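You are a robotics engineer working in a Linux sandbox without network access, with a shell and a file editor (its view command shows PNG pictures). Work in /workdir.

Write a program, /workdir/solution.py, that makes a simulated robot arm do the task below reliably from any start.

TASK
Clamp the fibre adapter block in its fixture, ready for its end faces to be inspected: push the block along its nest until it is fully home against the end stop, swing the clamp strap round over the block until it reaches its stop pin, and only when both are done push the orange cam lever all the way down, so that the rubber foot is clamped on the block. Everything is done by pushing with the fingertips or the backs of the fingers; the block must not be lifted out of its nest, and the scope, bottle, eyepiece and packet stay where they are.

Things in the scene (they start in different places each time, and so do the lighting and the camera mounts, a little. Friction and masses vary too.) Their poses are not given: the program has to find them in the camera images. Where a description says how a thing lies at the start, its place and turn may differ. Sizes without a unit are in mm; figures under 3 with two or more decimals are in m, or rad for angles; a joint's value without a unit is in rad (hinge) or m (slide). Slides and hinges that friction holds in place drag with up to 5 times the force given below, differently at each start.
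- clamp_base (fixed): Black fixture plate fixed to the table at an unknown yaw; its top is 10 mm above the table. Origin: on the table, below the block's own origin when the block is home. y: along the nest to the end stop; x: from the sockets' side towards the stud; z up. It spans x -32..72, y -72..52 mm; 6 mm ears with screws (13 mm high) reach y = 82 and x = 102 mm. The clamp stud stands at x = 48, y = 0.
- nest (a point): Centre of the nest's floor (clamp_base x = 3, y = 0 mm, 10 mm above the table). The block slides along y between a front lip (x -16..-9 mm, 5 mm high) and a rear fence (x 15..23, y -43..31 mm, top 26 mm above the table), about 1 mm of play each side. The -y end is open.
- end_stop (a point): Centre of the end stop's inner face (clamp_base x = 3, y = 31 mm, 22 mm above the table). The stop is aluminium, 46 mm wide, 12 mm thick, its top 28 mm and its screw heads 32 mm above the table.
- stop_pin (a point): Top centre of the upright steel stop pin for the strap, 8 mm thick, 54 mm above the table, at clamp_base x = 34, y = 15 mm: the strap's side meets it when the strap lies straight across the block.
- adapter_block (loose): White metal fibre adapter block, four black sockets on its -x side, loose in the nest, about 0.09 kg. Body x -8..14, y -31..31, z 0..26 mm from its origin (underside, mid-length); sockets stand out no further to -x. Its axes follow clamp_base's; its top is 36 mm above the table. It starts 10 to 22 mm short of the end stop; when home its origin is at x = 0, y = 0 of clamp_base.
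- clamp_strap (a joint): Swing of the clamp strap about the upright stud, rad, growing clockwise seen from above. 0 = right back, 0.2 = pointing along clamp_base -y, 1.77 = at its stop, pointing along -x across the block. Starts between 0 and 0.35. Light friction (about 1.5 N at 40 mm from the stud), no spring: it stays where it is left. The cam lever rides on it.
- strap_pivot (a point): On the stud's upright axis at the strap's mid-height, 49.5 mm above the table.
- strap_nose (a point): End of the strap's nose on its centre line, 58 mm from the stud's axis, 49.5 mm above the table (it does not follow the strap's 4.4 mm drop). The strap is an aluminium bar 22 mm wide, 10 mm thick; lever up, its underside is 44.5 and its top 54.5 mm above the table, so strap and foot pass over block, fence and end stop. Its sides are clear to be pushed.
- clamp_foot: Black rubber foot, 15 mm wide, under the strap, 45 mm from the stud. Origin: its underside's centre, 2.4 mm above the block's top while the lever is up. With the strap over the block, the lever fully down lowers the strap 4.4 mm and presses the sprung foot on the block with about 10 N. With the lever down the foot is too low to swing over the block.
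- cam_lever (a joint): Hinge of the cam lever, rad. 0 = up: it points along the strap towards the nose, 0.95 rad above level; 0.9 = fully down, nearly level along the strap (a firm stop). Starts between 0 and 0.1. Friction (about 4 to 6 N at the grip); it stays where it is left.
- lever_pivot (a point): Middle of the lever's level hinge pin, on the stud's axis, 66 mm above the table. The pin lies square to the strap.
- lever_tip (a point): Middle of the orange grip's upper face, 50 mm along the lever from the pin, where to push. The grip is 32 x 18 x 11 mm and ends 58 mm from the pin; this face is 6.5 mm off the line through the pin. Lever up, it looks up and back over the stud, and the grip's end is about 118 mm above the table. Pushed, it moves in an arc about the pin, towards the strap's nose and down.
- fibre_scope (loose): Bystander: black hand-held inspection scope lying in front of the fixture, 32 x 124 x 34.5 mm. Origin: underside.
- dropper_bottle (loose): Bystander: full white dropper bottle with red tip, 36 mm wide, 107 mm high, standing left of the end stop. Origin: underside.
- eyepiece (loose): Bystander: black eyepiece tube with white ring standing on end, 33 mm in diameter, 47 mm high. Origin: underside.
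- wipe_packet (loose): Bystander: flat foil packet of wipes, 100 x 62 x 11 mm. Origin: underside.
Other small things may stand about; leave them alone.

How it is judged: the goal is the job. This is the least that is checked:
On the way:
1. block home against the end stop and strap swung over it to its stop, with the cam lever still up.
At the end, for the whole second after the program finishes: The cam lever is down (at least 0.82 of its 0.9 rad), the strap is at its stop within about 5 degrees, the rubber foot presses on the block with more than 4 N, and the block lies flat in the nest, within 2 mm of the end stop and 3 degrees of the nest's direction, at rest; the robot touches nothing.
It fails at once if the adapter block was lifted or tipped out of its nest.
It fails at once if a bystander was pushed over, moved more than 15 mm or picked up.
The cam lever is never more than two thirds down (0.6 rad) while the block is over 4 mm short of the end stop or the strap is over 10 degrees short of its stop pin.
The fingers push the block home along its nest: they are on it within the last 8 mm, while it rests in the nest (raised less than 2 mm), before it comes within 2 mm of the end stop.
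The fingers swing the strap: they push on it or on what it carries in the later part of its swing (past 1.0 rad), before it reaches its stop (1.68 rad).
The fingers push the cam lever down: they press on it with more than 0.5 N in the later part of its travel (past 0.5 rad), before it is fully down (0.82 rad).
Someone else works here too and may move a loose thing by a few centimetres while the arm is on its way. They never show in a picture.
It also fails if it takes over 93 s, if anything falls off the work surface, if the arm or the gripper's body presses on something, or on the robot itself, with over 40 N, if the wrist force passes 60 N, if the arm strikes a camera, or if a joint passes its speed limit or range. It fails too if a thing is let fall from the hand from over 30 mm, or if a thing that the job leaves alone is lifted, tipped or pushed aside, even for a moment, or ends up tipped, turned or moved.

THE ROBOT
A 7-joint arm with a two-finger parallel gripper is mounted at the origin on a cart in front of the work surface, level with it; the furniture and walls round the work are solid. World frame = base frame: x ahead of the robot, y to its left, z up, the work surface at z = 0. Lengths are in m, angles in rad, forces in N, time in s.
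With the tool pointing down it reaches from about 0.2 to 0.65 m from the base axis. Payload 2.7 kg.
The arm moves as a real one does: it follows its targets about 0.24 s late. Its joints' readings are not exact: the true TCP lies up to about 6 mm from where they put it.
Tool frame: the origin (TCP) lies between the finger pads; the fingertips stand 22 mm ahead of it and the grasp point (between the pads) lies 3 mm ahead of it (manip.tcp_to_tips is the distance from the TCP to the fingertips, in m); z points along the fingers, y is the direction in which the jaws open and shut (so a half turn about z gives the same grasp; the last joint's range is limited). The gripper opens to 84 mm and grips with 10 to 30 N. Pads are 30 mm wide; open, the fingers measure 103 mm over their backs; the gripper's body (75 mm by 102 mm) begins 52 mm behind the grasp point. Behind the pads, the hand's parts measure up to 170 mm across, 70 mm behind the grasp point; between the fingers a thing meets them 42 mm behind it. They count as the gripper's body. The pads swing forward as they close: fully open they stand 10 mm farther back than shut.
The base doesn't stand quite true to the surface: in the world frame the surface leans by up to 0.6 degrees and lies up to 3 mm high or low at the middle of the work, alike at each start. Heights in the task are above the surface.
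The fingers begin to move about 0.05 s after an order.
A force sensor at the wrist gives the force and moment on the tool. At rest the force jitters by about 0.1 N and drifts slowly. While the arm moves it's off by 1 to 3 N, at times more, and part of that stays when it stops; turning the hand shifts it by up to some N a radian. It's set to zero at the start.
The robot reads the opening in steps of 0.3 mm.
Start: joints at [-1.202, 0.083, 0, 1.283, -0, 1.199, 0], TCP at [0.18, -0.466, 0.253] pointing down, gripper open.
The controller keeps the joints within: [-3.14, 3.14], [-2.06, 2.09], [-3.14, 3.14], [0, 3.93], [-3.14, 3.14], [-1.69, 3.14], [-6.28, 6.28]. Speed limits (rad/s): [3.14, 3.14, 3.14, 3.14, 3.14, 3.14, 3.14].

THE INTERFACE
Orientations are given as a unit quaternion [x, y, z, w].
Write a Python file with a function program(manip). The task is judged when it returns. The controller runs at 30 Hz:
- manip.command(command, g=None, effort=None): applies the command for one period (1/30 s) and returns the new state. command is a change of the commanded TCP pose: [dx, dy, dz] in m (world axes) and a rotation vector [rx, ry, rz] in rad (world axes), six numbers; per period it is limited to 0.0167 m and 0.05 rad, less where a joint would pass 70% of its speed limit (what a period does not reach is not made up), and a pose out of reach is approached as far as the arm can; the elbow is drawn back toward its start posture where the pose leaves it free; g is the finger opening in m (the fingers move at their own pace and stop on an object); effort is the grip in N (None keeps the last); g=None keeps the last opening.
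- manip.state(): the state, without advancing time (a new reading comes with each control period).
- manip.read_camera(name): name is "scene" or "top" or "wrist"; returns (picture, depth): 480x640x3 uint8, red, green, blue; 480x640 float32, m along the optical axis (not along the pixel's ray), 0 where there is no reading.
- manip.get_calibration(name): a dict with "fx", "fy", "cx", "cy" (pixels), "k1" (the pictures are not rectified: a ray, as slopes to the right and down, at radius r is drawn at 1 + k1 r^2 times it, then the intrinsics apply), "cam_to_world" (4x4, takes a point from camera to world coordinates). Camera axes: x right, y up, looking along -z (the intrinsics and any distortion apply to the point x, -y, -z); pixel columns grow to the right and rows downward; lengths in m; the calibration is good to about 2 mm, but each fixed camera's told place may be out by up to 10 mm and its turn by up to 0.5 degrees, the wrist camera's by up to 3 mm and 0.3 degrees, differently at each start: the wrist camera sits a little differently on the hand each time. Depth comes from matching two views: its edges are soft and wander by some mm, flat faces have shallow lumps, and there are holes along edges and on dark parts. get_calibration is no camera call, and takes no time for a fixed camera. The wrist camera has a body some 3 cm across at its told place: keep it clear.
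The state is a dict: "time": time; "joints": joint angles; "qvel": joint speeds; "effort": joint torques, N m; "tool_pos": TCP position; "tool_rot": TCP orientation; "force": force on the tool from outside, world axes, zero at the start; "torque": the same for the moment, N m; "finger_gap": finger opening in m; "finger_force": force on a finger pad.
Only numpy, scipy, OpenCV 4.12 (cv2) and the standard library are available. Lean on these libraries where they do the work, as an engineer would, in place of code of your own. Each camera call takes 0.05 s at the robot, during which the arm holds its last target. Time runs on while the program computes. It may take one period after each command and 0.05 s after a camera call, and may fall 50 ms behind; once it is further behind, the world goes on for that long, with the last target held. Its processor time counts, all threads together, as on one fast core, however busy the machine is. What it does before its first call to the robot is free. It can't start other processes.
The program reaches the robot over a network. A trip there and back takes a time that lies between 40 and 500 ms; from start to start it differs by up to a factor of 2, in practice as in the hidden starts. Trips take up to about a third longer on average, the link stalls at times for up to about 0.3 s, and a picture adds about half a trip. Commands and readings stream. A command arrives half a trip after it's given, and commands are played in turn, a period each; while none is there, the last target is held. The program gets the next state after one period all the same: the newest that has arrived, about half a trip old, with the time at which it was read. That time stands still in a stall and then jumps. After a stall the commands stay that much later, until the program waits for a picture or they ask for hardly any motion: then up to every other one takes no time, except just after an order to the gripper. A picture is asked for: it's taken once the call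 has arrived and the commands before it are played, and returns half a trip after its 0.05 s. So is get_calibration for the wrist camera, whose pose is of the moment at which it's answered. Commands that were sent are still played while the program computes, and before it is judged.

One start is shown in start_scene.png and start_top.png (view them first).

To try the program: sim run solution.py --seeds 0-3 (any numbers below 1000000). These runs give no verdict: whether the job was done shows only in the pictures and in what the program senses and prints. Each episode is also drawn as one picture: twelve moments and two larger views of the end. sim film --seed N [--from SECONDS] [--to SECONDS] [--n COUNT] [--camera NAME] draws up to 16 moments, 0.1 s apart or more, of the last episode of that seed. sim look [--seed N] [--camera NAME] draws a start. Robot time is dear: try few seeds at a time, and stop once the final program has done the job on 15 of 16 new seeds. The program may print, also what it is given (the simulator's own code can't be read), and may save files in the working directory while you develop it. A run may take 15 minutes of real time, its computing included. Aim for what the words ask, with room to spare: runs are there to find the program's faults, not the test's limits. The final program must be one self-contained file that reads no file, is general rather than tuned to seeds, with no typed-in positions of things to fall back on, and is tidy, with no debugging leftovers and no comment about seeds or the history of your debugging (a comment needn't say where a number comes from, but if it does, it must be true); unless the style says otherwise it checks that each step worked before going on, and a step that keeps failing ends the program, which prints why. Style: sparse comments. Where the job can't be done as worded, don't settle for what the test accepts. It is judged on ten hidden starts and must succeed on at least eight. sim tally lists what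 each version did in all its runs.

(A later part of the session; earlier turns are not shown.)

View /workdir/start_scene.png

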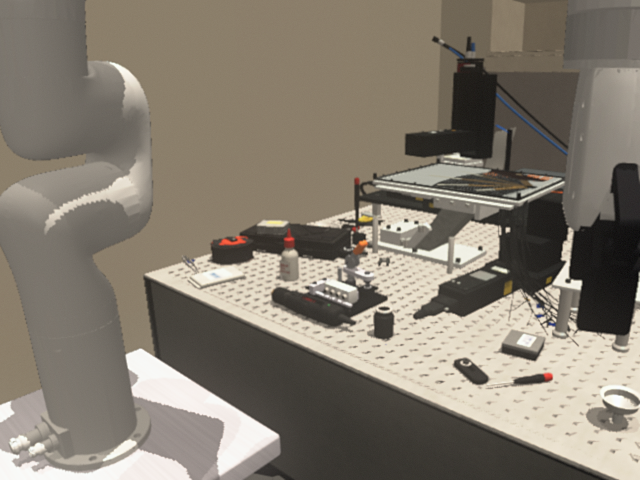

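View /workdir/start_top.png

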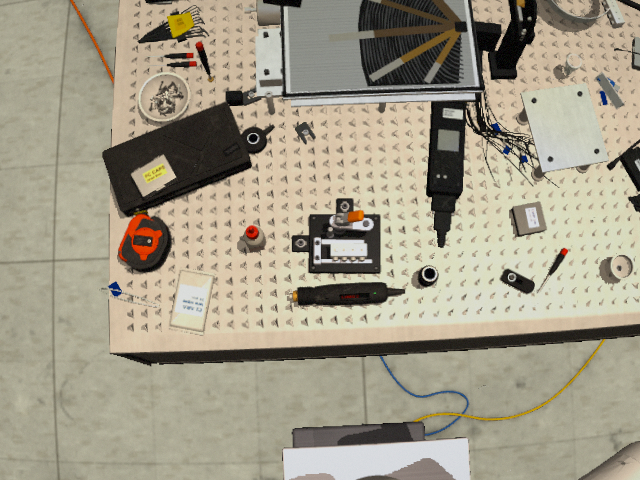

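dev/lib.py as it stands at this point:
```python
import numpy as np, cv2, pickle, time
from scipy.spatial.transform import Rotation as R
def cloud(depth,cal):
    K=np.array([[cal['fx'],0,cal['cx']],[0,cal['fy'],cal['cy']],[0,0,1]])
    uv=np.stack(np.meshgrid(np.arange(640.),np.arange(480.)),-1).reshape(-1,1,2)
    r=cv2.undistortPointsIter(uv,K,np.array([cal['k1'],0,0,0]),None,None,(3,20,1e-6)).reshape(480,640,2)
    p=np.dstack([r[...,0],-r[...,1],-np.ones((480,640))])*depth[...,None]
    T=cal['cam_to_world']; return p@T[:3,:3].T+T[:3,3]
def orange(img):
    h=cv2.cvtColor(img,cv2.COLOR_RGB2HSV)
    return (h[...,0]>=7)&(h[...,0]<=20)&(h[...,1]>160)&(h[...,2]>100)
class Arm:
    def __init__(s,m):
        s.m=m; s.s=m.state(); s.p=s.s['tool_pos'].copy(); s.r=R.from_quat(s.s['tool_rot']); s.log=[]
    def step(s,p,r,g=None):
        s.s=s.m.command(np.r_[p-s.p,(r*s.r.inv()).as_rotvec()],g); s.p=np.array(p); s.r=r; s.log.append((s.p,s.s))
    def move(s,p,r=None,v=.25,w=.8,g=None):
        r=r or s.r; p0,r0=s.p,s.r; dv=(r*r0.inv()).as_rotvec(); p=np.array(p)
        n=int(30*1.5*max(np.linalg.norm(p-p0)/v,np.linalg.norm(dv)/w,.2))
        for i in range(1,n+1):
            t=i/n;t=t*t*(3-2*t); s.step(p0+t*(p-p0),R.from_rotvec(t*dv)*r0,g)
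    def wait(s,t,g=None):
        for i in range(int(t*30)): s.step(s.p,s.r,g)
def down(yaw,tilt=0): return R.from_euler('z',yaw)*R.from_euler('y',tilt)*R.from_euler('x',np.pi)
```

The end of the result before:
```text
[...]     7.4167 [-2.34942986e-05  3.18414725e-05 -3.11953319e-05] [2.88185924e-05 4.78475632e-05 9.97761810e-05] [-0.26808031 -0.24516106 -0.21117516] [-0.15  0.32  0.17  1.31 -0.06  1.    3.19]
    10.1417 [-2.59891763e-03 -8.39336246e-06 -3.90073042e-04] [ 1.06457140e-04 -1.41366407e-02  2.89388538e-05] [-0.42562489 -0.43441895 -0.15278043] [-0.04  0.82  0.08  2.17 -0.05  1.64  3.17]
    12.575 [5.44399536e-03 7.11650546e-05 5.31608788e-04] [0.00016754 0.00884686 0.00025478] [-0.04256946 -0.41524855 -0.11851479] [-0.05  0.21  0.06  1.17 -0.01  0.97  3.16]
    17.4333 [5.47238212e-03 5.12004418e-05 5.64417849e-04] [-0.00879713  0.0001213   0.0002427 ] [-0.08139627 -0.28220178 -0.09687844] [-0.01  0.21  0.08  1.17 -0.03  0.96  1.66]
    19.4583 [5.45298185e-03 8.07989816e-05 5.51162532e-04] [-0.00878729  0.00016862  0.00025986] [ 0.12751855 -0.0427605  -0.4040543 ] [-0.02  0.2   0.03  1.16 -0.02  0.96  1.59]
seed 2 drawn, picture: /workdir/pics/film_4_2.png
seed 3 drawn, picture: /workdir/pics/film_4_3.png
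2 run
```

```bash
cd /workdir; python3 - <<'E'
import sys; sys.path.insert(0,'dev')
from lib import *
d=pickle.load(open('dev/c1_122.pkl','rb'))
ims=[d['w%d'%i][0][0][...,::-1] for i in range(6)]
cv2.imwrite('dev/t.png',np.vstack([np.hstack(ims[:3]),np.hstack(ims[3:])]))
a=[cv2.resize(d[k][0][0][60:330,180:450,::-1],None,fx=3,fy=3,interpolation=cv2.INTER_CUBIC) for k in('s1','s5')]
cv2.imwrite('dev/u.png',np.hstack(a))
E
```

View /workdir/dev/t.png

View /workdir/dev/u.png

View /workdir/pics/film_4_2.png

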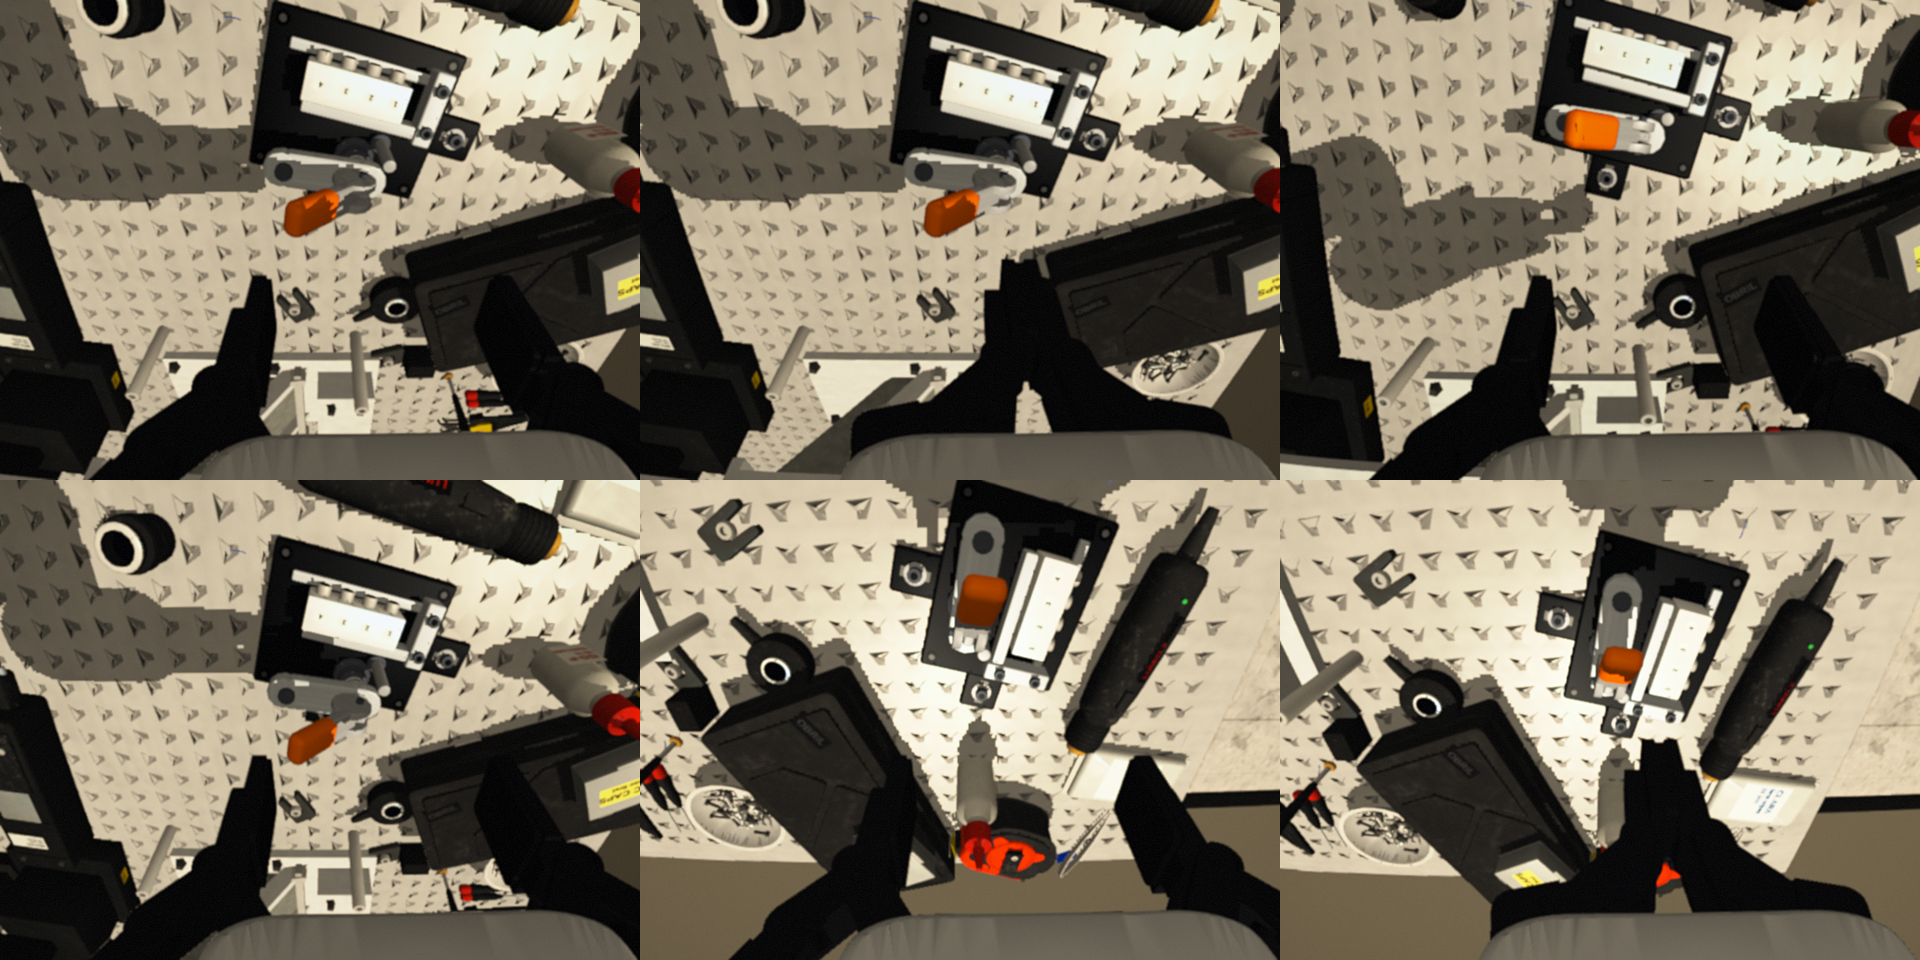

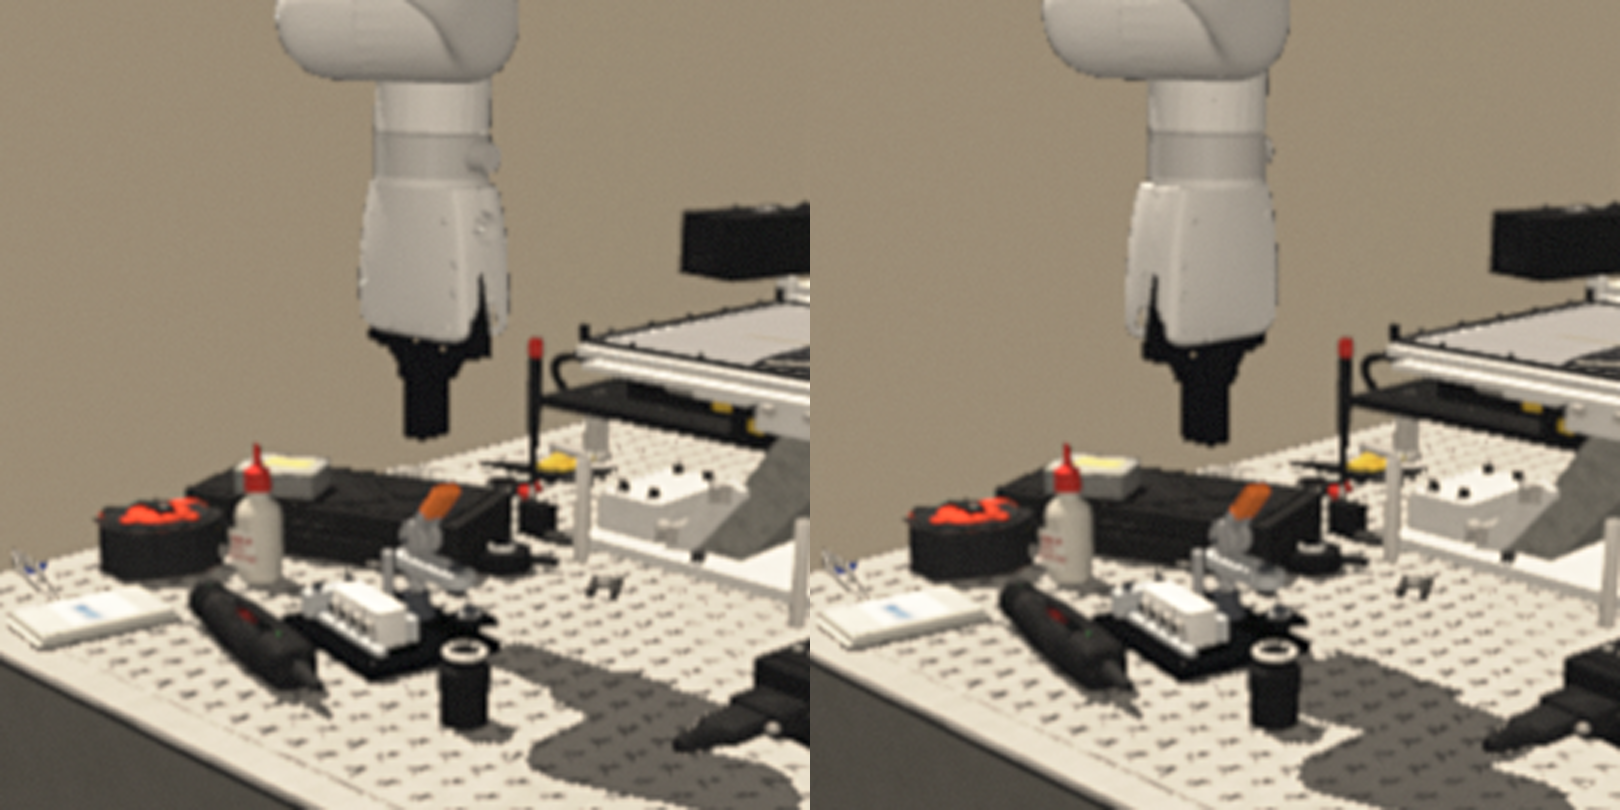

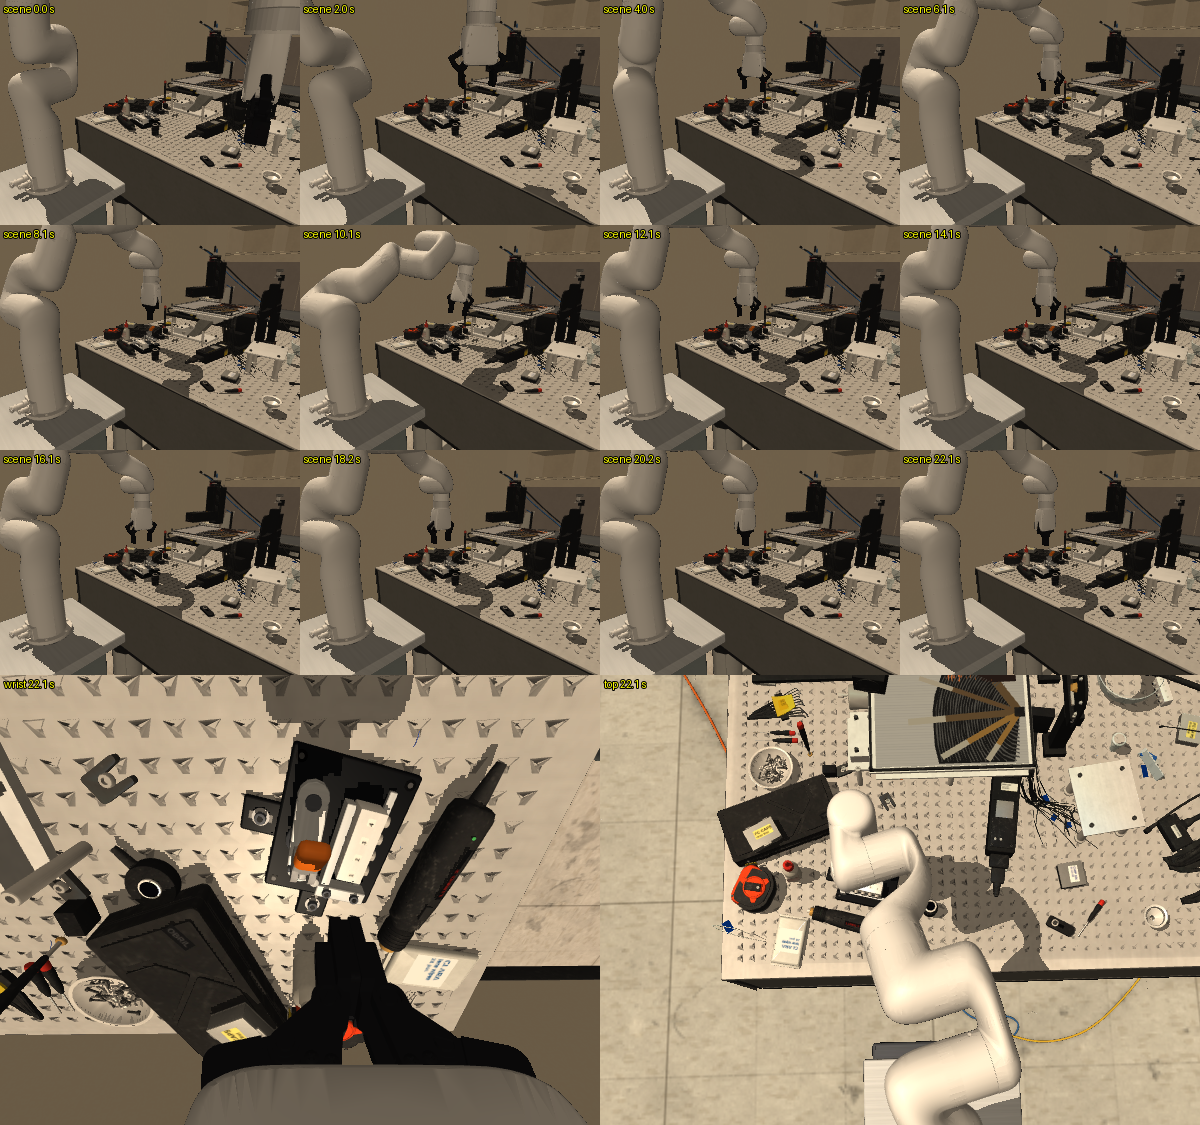

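```bash
cd /workdir; python3 - <<'E'
import sys; sys.path.insert(0,'dev')
from lib import *
o=[]
for f,k in(('122','w0'),('-16','w3'),('122','w4')):
    d=pickle.load(open(f'dev/c1_{f}.pkl','rb'))
    (im,de),cal,s=d[k]; P=cloud(de,cal)
    z=cv2.applyColorMap(np.clip((P[...,2]+.01)/.08*255,0,255).astype('u1'),cv2.COLORMAP_TURBO); z[de==0]=0
    o.append(np.vstack([cv2.resize(x[0:270,220:500],None,fx=2.3,fy=2.3,interpolation=cv2.INTER_CUBIC) for x in(im[...,::-1],z)]))
cv2.imwrite('dev/t.png',np.hstack(o))
o=[]
for f in('122','-16'):
    d=pickle.load(open(f'dev/c1_{f}.pkl','rb'))
    (im,de),cal,s=d['w1']
    T=np.eye(4);T[:3,:3]=R.from_quat(s['tool_rot']).as_matrix();T[:3,3]=s['tool_pos']
    c=dict(cal); c['cam_to_world']=np.linalg.inv(T)@cal['cam_to_world']; print(c['cam_to_world'].round(4),s['finger_gap'])
    Q=cloud(np.ones((480,640)),c); O=c['cam_to_world'][:3,3]; D=Q-O; X=O+D*((.015-O[0])/D[...,0])[...,None]
    P=cloud(de,c)
    for r in list(range(256,268,1))+list(range(270,430,10)):
        m=np.where(im[r,200:600].max(1)<14)[0]+200
        if len(m): print(r,m[0],m[-1],(X[r,m[0]]*1e3).round(1),(X[r,m[-1]]*1e3).round(1),(de[r,m]>0).mean().round(2),(np.median(P[r,m][de[r,m]>0],0)*1e3).round(1))
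    o.append(cv2.resize(np.clip(im[230:480,200:600,::-1]*4.,0,255).astype('u1'),None,fx=2.4,fy=2.4))
cv2.imwrite('dev/u.png',np.hstack(o))
E
```

View /workdir/dev/t.png

View /workdir/dev/u.png

```text
[[-3.000e-04  8.245e-01  5.658e-01  9.930e-02]
 [ 1.000e+00  4.000e-04  0.000e+00 -2.130e-02]
 [-2.000e-04  5.658e-01 -8.245e-01 -9.250e-02]
 [ 0.000e+00  0.000e+00  0.000e+00  1.000e+00]] 0.0
256 407 585 [15.  10.8 17.9] [15.  84.3 17.5] 0.85 [-69.8  91.4 128.9]
257 407 584 [15.  10.7 17.3] [15.  83.5 16.8] 0.8 [-70.   89.8 127.8]
258 406 586 [15.  10.2 16.7] [15.  83.9 16.2] 0.81 [-70.6  90.2 127.3]
259 407 585 [15.  10.5 16. ] [15.  83.1 15.5] 0.86 [-72.2  87.1 128. ]
260 364 586 [15.  -6.4 15.4] [15.  83.1 14.9] 0.89 [-70.2  84.6 124.2]
261 363 586 [15.  -6.8 14.8] [15.  82.7 14.2] 0.88 [-69.7  83.3 122.3]
262 363 586 [15.  -6.9 14.2] [15.  82.3 13.6] 0.86 [-69.7  81.7 121. ]
263 363 586 [15.  -6.9 13.6] [15.  81.9 12.9] 0.84 [-69.4  80.4 119.3]
264 363 585 [15. -7. 13.] [15.  81.1 12.3] 0.81 [-69.6  71.9 118.4]
265 363 586 [15.  -7.  12.4] [15.  81.1 11.7] 0.86 [-70.3  68.7 118.1]
266 363 583 [15.  -7.1 11.7] [15.  79.5 11.1] 0.86 [-69.8  55.2 116.2]
267 363 586 [15.  -7.1 11.2] [15.  80.3 10.4] 0.8 [-70.2  59.7 115.5]
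270 362 587 [15.  -7.7  9.4] [15.  79.6  8.6] 0.71 [-73.   57.1 115.4]
280 362 588 [15.  -8.2  3.7] [15.  76.4  2.8] 0.91 [11.1  4.9  8.1]
290 360 590 [15.  -9.3 -1.5] [15.  73.8 -2.6] 0.98 [11.8  2.2  1.9]
300 345 418 [ 15.  -14.7  -6.4] [15.   9.9 -6.5] 0.8 [11.4 -4.5 -2.8]
310 345 433 [ 15.  -14.9 -11. ] [ 15.   13.9 -11.2] 0.83 [11.7 -4.2 -7.9]
320 346 424 [ 15.  -14.8 -15.4] [ 15.   10.  -15.5] 0.77 [ 11.8  -4.9 -12.5]
330 346 427 [ 15.  -15.  -19.4] [ 15.   10.  -19.6] 0.95 [ 11.3  -3.  -16.3]
340 347 439 [ 15.  -14.9 -23.3] [ 15.   12.7 -23.6] 0.88 [  9.    1.2 -18.5]
350 342 448 [ 15.  -16.5 -26.9] [ 15.   14.4 -27.3] 0.83 [  8.8   1.7 -22.2]
360 339 455 [ 15.  -17.5 -30.4] [ 15.   15.4 -30.8] 0.76 [  9.1   1.6 -26.2]
370 327 462 [ 15.  -20.9 -33.7] [ 15.   16.4 -34.1] 0.84 [ 10.2   3.6 -30.5]
380 316 477 [ 15.  -23.9 -36.8] [ 15.   19.6 -37.3] 0.77 [  9.1   4.9 -33.1]
390 304 493 [ 15.  -26.9 -39.7] [ 15.   22.9 -40.4] 0.76 [  7.4   6.1 -35.2]
400 293 519 [ 15.  -29.6 -42.6] [ 15.   28.7 -43.5] 0.82 [  7.    7.6 -38.4]
410 233 573 [ 15.  -44.4 -45.5] [ 15.   41.7 -47. ] 0.84 [  5.2   8.6 -40.3]
420 216 583 [ 15.  -48.1 -48.2] [ 15.   42.8 -49.7] 0.75 [  4.8   8.5 -43.2]
[[-4.000e-04  8.245e-01  5.659e-01  9.930e-02]
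 [ 1.000e+00  5.000e-04  1.000e-04 -2.130e-02]
 [-2.000e-04  5.659e-01 -8.245e-01 -9.250e-02]
 [ 0.000e+00  0.000e+00  0.000e+00  1.000e+00]] 0.0
256 200 595 [ 15.  -71.   17.9] [15.  88.7 17.4] 0.6 [10.4  5.9 23.9]
257 200 592 [ 15.  -70.8  17.3] [15.  86.9 16.7] 0.71 [13.3  3.5 19.5]
258 200 599 [ 15.  -70.6  16.6] [15.  89.6 16. ] 0.78 [14.9  3.4 16.7]
259 200 592 [ 15.  -70.4  16. ] [15.  86.1 15.4] 0.79 [16.1  2.6 14.6]
260 200 599 [ 15.  -70.2  15.3] [15.  88.7 14.7] 0.68 [12.1  1.1 19.1]
261 200 598 [ 15.  -70.1  14.7] [15.  87.9 14.1] 0.83 [15.9  2.1 13.6]
262 200 587 [ 15.  -69.9  14.1] [15.  82.7 13.5] 0.72 [15.3  0.2 13.8]
263 200 599 [ 15.  -69.7  13.5] [15.  87.5 12.8] 0.78 [15.3  0.4 13.1]
264 200 587 [ 15.  -69.5  12.8] [15.  81.9 12.2] 0.9 [15.8  0.2 11.9]
265 200 598 [ 15.  -69.3  12.2] [15.  86.2 11.5] 0.82 [15.4  0.1 11.8]
266 200 598 [ 15.  -69.2  11.6] [15.  85.8 10.9] 0.82 [15.8 -2.9 10.7]
267 200 591 [ 15. -69.  11.] [15.  82.4 10.3] 0.94 [15.1 -0.1 11. ]
270 200 554 [ 15.  -68.5   9.2] [15.  66.1  8.7] 0.83 [15.9 -0.4  8.2]
280 201 566 [ 15.  -66.4   3.6] [15.  67.6  2.9] 0.86 [15.7 -3.6  2.9]
290 200 549 [ 15.  -65.3  -1.7] [15.  58.2 -2.3] 0.76 [ 8.1 -1.3  5.8]
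300 201 569 [ 15.  -63.5  -6.7] [15.  62.8 -7.5] 0.95 [14.6 -1.6 -6.1]
310 201 568 [ 15.  -62.2 -11.3] [ 15.   59.8 -12.2] 0.93 [13.6 -2.9 -9.9]
320 200 541 [ 15.  -61.2 -15.6] [ 15.   48.1 -16.3] 0.86 [ 12.1   1.6 -12.8]
330 201 567 [ 15.  -59.7 -19.7] [ 15.   54.6 -20.7] 0.74 [  9.3  -1.9 -14.7]
340 201 561 [ 15.  -58.7 -23.6] [ 15.   50.4 -24.6] 0.86 [ 11.6   0.2 -20.8]
350 201 566 [ 15.  -57.6 -27.3] [ 15.   50.  -28.3] 0.74 [ 12.4   3.6 -25.1]
360 202 561 [ 15.  -56.4 -30.7] [ 15.   46.5 -31.8] 0.71 [ 10.3   0.8 -27. ]
370 201 557 [ 15.  -55.7 -34. ] [ 15.   43.6 -35. ] 0.77 [ 13.1   3.1 -32.5]
380 234 486 [ 15.  -45.9 -37. ] [ 15.   22.1 -37.4] 0.84 [ 13.3   2.2 -35.9]
390 299 502 [ 15.  -28.2 -39.8] [ 15.   25.3 -40.6] 0.88 [ 11.    6.6 -37.8]
400 200 547 [ 15.  -53.5 -43. ] [ 15.   36.1 -43.9] 0.85 [  9.8   7.6 -40.1]
410 205 582 [ 15.  -51.5 -45.7] [ 15.   44.1 -47.1] 0.81 [  8.1   8.3 -42.2]
420 212 589 [ 15.  -49.1 -48.2] [ 15.   44.4 -49.9] 0.81 [  6.7   8.  -44.6]
```

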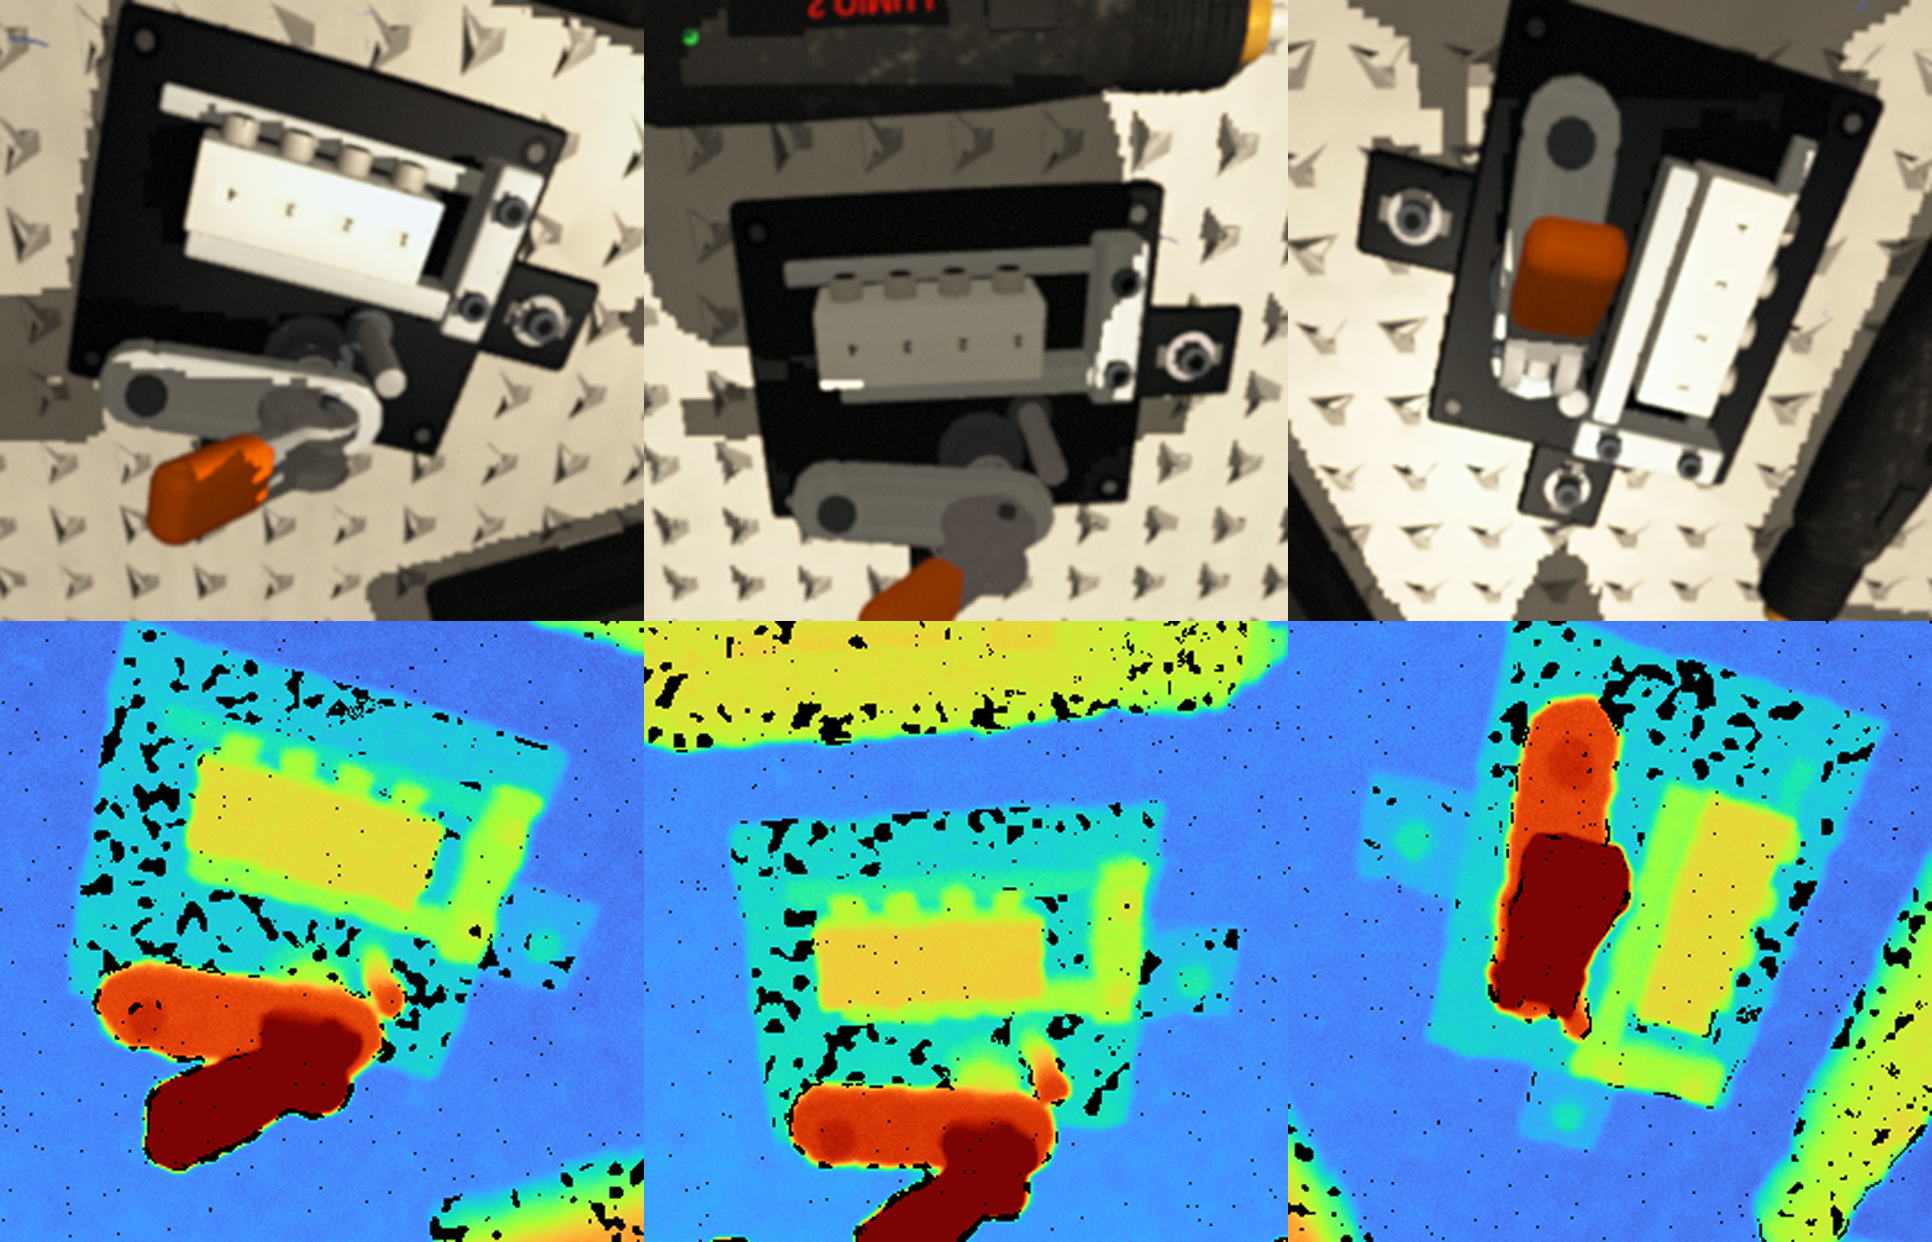

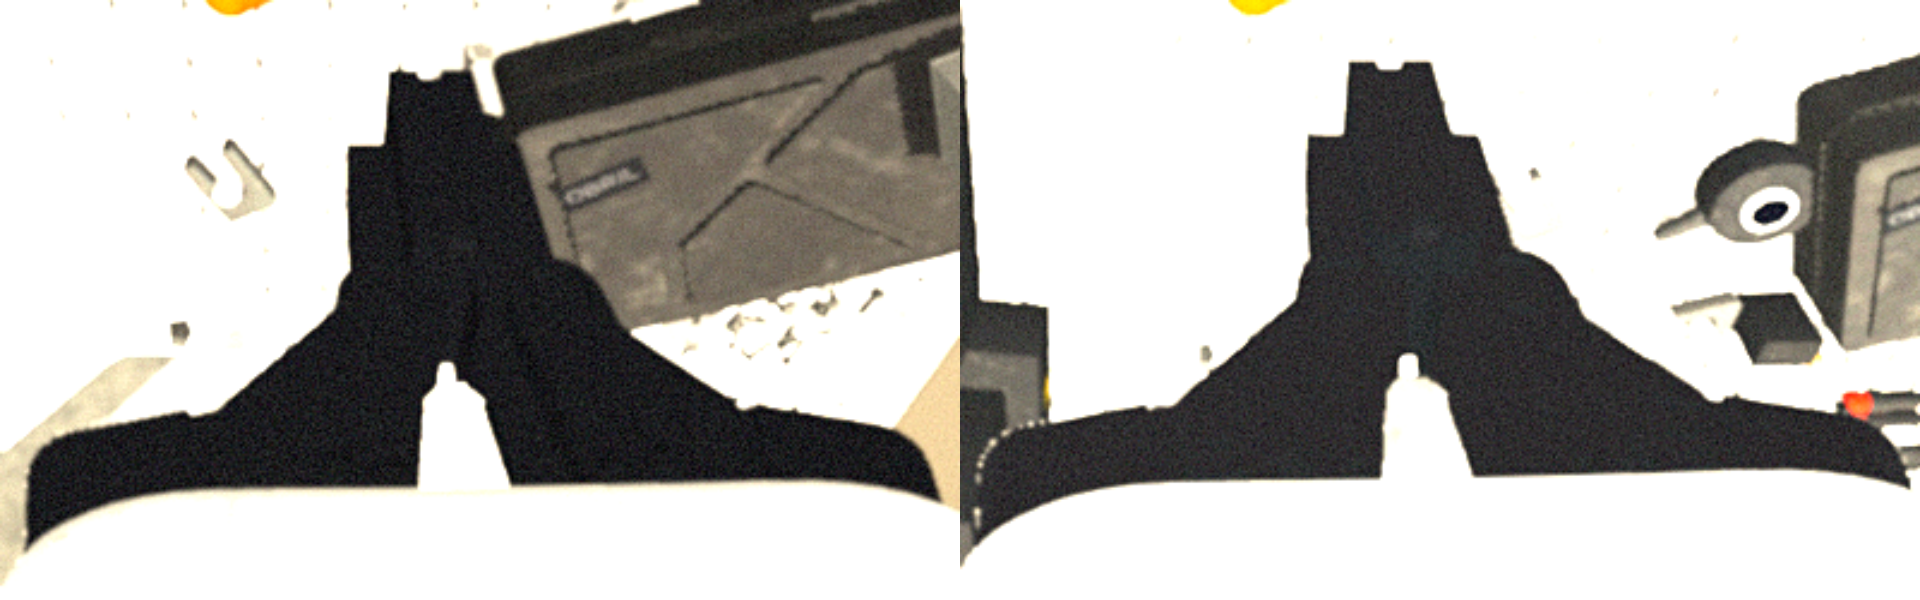

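```bash
cd /workdir; cat > dev/per.py <<'E'
import cv2
import numpy as np
from dataclasses import dataclass
from scipy.optimize import least_squares
from scipy.spatial.transform import Rotation

MM = 1e-3
STUD = np.array([48.0, 0.0, 0.0])
STRAP_STOP, LEVER_STOP, LEVER_UP = 1.77, 0.9, 0.95
PIVOT_Z, STRAP_DROP = 66.0, 4.4
# Boxes as (x0, x1, y0, y1, z0, z1) in mm.
BASE_BOXES = [(-32, 72, -72, 52, -20, 10), (-16, -9, -50, 31, 0, 15), (15, 23, -43, 31, 0, 26),
              (-20, 26, 31, 43, 0, 28), (-13, 19, 50, 82, -20, 6), (70, 102, -16, 16, -20, 6)]
BLOCK_BOX = (-8, 14, -31, 31, 0, 36)
GRIP_BOX = (26, 58, -9, 9, -4.5, 6.5)


def rot_z(angle):
    return Rotation.from_euler("z", angle)


def point_cloud(depth, cal):
    rows, cols = np.nonzero(depth > 0)
    k = np.array([[cal["fx"], 0, cal["cx"]], [0, cal["fy"], cal["cy"]], [0, 0, 1]])
    pixels = np.column_stack([cols, rows]).astype(float)[:, None]
    rays = cv2.undistortPoints(pixels, k, np.array([cal["k1"], 0, 0, 0]))[:, 0]
    local = np.column_stack([rays[:, 0], -rays[:, 1], -np.ones(len(rays))]) * depth[rows, cols, None]
    pose = np.asarray(cal["cam_to_world"])
    cloud = np.full(depth.shape + (3,), np.nan)
    cloud[rows, cols] = local @ pose[:3, :3].T + pose[:3, 3]
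    return cloud


def find_grip(picture, cloud, near=None):
    hue, sat, val = cv2.split(cv2.cvtColor(picture, cv2.COLOR_RGB2HSV))
    orange = (hue >= 7) & (hue <= 18) & (sat > 200) & (val > 50) & (cloud[..., 2] > 0.055) & (cloud[..., 2] < 0.135)
    count, labels = cv2.connectedComponents(orange.astype(np.uint8))
    best, most = None, 25
    for label in range(1, count):
        points = cloud[labels == label]
        centre = np.median(points, axis=0)
        if len(points) > most and (near is None or np.linalg.norm(centre[:2] - near[:2]) < .06):
            best, most = centre, len(points)
    return best


def box_distance(points, box, radius=0.0):
    box = np.reshape(box, (3, 2))
    d = np.abs(points - box.mean(axis=1)) - np.diff(box)[:, 0] / 2 + radius
    return np.linalg.norm(np.maximum(d, 0), axis=1) + np.minimum(d.max(axis=1), 0) - radius


def post_distance(across, z, radius, z0, z1):
    d = np.column_stack([across - radius, np.abs(z - (z0 + z1) / 2) - (z1 - z0) / 2])
    return np.linalg.norm(np.maximum(d, 0), axis=1) + np.minimum(d.max(axis=1), 0)


def strap_heading(angle):
    return -np.pi / 2 - (angle - 0.2)


def model_distance(points, params):
    x, y, yaw, gap, strap, lever = params
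    p = (points - [x, y, 0]) @ rot_z(yaw).as_matrix()
    s = (p - STUD) @ rot_z(strap_heading(strap)).as_matrix()
    s[:, 2] += STRAP_DROP * np.clip(lever / LEVER_STOP, 0, 1)
    g = (s - [0, 0, PIVOT_Z]) @ Rotation.from_euler("y", lever - LEVER_UP).as_matrix()
    parts = [p[:, 2]] + [box_distance(p, box) for box in BASE_BOXES]
    parts.append(box_distance(p + [0, gap, 0], BLOCK_BOX))
    parts.append(post_distance(np.hypot(p[:, 0] - 34, p[:, 1] - 15), p[:, 2], 4, 0, 54))
    parts.append(post_distance(np.hypot(s[:, 0] - np.clip(s[:, 0], -3, 47), s[:, 1]), s[:, 2], 11, 44.5, 54.5))
    parts.append(box_distance(g, GRIP_BOX, 3))
    return np.min(parts, axis=0)


def level(cloud, centre):
    points = cloud.reshape(-1, 3)[::2]
    points = points[np.linalg.norm(points[:, :2] - centre[:2], axis=1) < 0.16] / MM
    low = points[np.abs(points[:, 2]) < 20][::5]
    a = np.column_stack([low[:, :2] - centre[:2] / MM, np.ones(len(low))])
    plane = least_squares(lambda c: a @ c - low[:, 2], [0, 0, np.percentile(low[:, 2], 30)], loss="cauchy", f_scale=0.7,x_scale=[.01,.01,1]).x
    points[:, 2] -= (points[:, :2] - centre[:2] / MM) @ plane[:2] + plane[2]
    return points, plane


def on_fixture(points, params, margin=8):
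    p = (points - [*params[:2], 0]) @ rot_z(params[2]).as_matrix()
    return points[(box_distance(p, (-32, 102, -72, 82, -10, 125)) < margin)]


def cost(points, params, scale):
    return np.minimum(np.abs(model_distance(points, params)), scale).mean()


def refine(points, params):
    points = on_fixture(points, params)
    for scale, step in ((3.0, 6), (1.0, 1)):
        sub=points[::step]
        params = least_squares(lambda q: model_distance(sub, q), params, loss="cauchy", f_scale=scale,
                               x_scale=[1, 1, .02, 1, .02, .02], max_nfev=15, ftol=1e-4).x
    return params


def search(points, grip):
    raised = points[(points[:, 2] > 7) & (np.linalg.norm(points[:, :2] - grip[:2] / MM, axis=1) < 100)]
    raised = raised[::len(raised) // 600 + 1]
    guesses = []
    for yaw in np.arange(-np.pi, np.pi, 0.1):
        origin = grip / MM - rot_z(yaw).apply(STUD + [0, -25, 0])
        guesses.append([origin[0], origin[1], yaw, 16, 0.2, 0.05])
    return np.array(min(guesses, key=lambda q: cost(raised, q, 8)))
E
cat > dev/t1.py <<'E'
import sys; sys.path.insert(0,'dev')
from per import *
import pickle,time
np.set_printoptions(precision=3,suppress=True,linewidth=200)
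o=[]
for f in('122','-16'):
    d=pickle.load(open(f'dev/c1_{f}.pkl','rb'))
    (im,de),cal=d['top']; g0=find_grip(im,point_cloud(de,cal)); print(g0)
    for i in range(6):
        (im,de),cal,s=d['w%d'%i]; t=time.process_time()
        C=point_cloud(de,cal); g=find_grip(im,C,g0); pts,pl=level(C,g); q0=search(pts,g); q=refine(pts,q0)
        P=on_fixture(pts,q)
        print(i,g,pl,q0[:3],q,len(P),cost(P,q,3).round(2),round(time.process_time()-t,2))
        if i in(0,2,4):
            r=model_distance(P,q); p=(P-[*q[:2],0])@rot_z(q[2]).as_matrix()
            col=cv2.applyColorMap(np.clip(128+r*40,0,255).astype('u1')[:,None],cv2.COLORMAP_TURBO)[:,0]
            I=np.zeros((620,640,3),'u1')
            for j in np.argsort(p[:,2]): cv2.circle(I,(int((90-p[j,1])*3.7),int((115-p[j,0])*3.7)),2,col[j].tolist(),-1)
            for b in BASE_BOXES+[np.array(BLOCK_BOX)-[0,0,q[3],q[3],0,0]]: cv2.rectangle(I,(int((90-b[2])*3.7),int((115-b[0])*3.7)),(int((90-b[3])*3.7),int((115-b[1])*3.7)),(255,255,255))
            o.append(I)
cv2.imwrite('dev/t.png',np.vstack([np.hstack(o[:3]),np.hstack(o[3:])]))
E
OMP_NUM_THREADS=1 python3 dev/t1.py
```

View /workdir/dev/t.png

```text
[0.555 0.122 0.096]
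0 [0.549 0.114 0.108] [ 0.014 -0.001  2.959] [511.906 153.228  -0.342] [511.275 152.169  -0.258  13.35    0.101   0.074] 23465 0.96 0.81
1 [0.549 0.114 0.108] [ 0.014 -0.001  3.091] [511.937 153.251  -0.342] [511.409 152.332  -0.255  13.236   0.108   0.078] 23678 0.96 0.98
2 [0.552 0.114 0.109] [ 0.014 -0.     2.455] [511.116 149.593  -0.242] [511.045 153.062  -0.275  13.905   0.089   0.07 ] 21073 0.95 0.71
3 [0.548 0.114 0.109] [0.015 0.    3.146] [511.178 153.582  -0.342] [511.445 152.555  -0.254  13.092   0.111   0.076] 20462 0.97 0.84
4 [0.549 0.113 0.112] [ 0.009 -0.002  3.149] [512.472 152.252  -0.342] [507.791 155.017  -0.264  12.701   0.134   0.071] 22866 0.93 1.34
5 [0.549 0.111 0.113] [ 0.009 -0.     3.172] [512.574 150.155  -0.342] [507.892 155.456  -0.274  13.267   0.13    0.065] 20236 0.9 1.2
[ 0.536 -0.016  0.093]
0 [ 0.528 -0.014  0.111] [ 0.015 -0.007  5.077] [480.645  13.469  -0.042] [486.741  10.257   0.042  16.696   0.331   0.047] 25031 0.97 1.07
1 [ 0.527 -0.013  0.111] [ 0.015 -0.007  5.177] [480.518  13.494  -0.042] [486.794  10.429   0.043  16.575   0.335   0.049] 25049 0.97 1.37
2 [ 0.532 -0.013  0.112] [ 0.015 -0.005  5.395] [485.119  14.085  -0.042] [487.118  10.282   0.029  16.42    0.33    0.037] 22247 0.96 1.37
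3 [ 0.527 -0.013  0.11 ] [ 0.015 -0.006  5.282] [479.622  14.059  -0.042] [486.828  11.095   0.045  17.516   0.335   0.06 ] 20618 0.99 0.93
4 [ 0.532 -0.017  0.115] [ 0.013 -0.     5.238] [485.151   9.484  -0.042] [487.024  11.482   0.035  16.896   0.331   0.057] 24014 0.89 1.09
5 [ 0.532 -0.019  0.116] [0.013 0.001 5.308] [487.583  12.197  -0.142] [486.813  11.588   0.031  16.704   0.33    0.057] 19716 0.88 1.01
```

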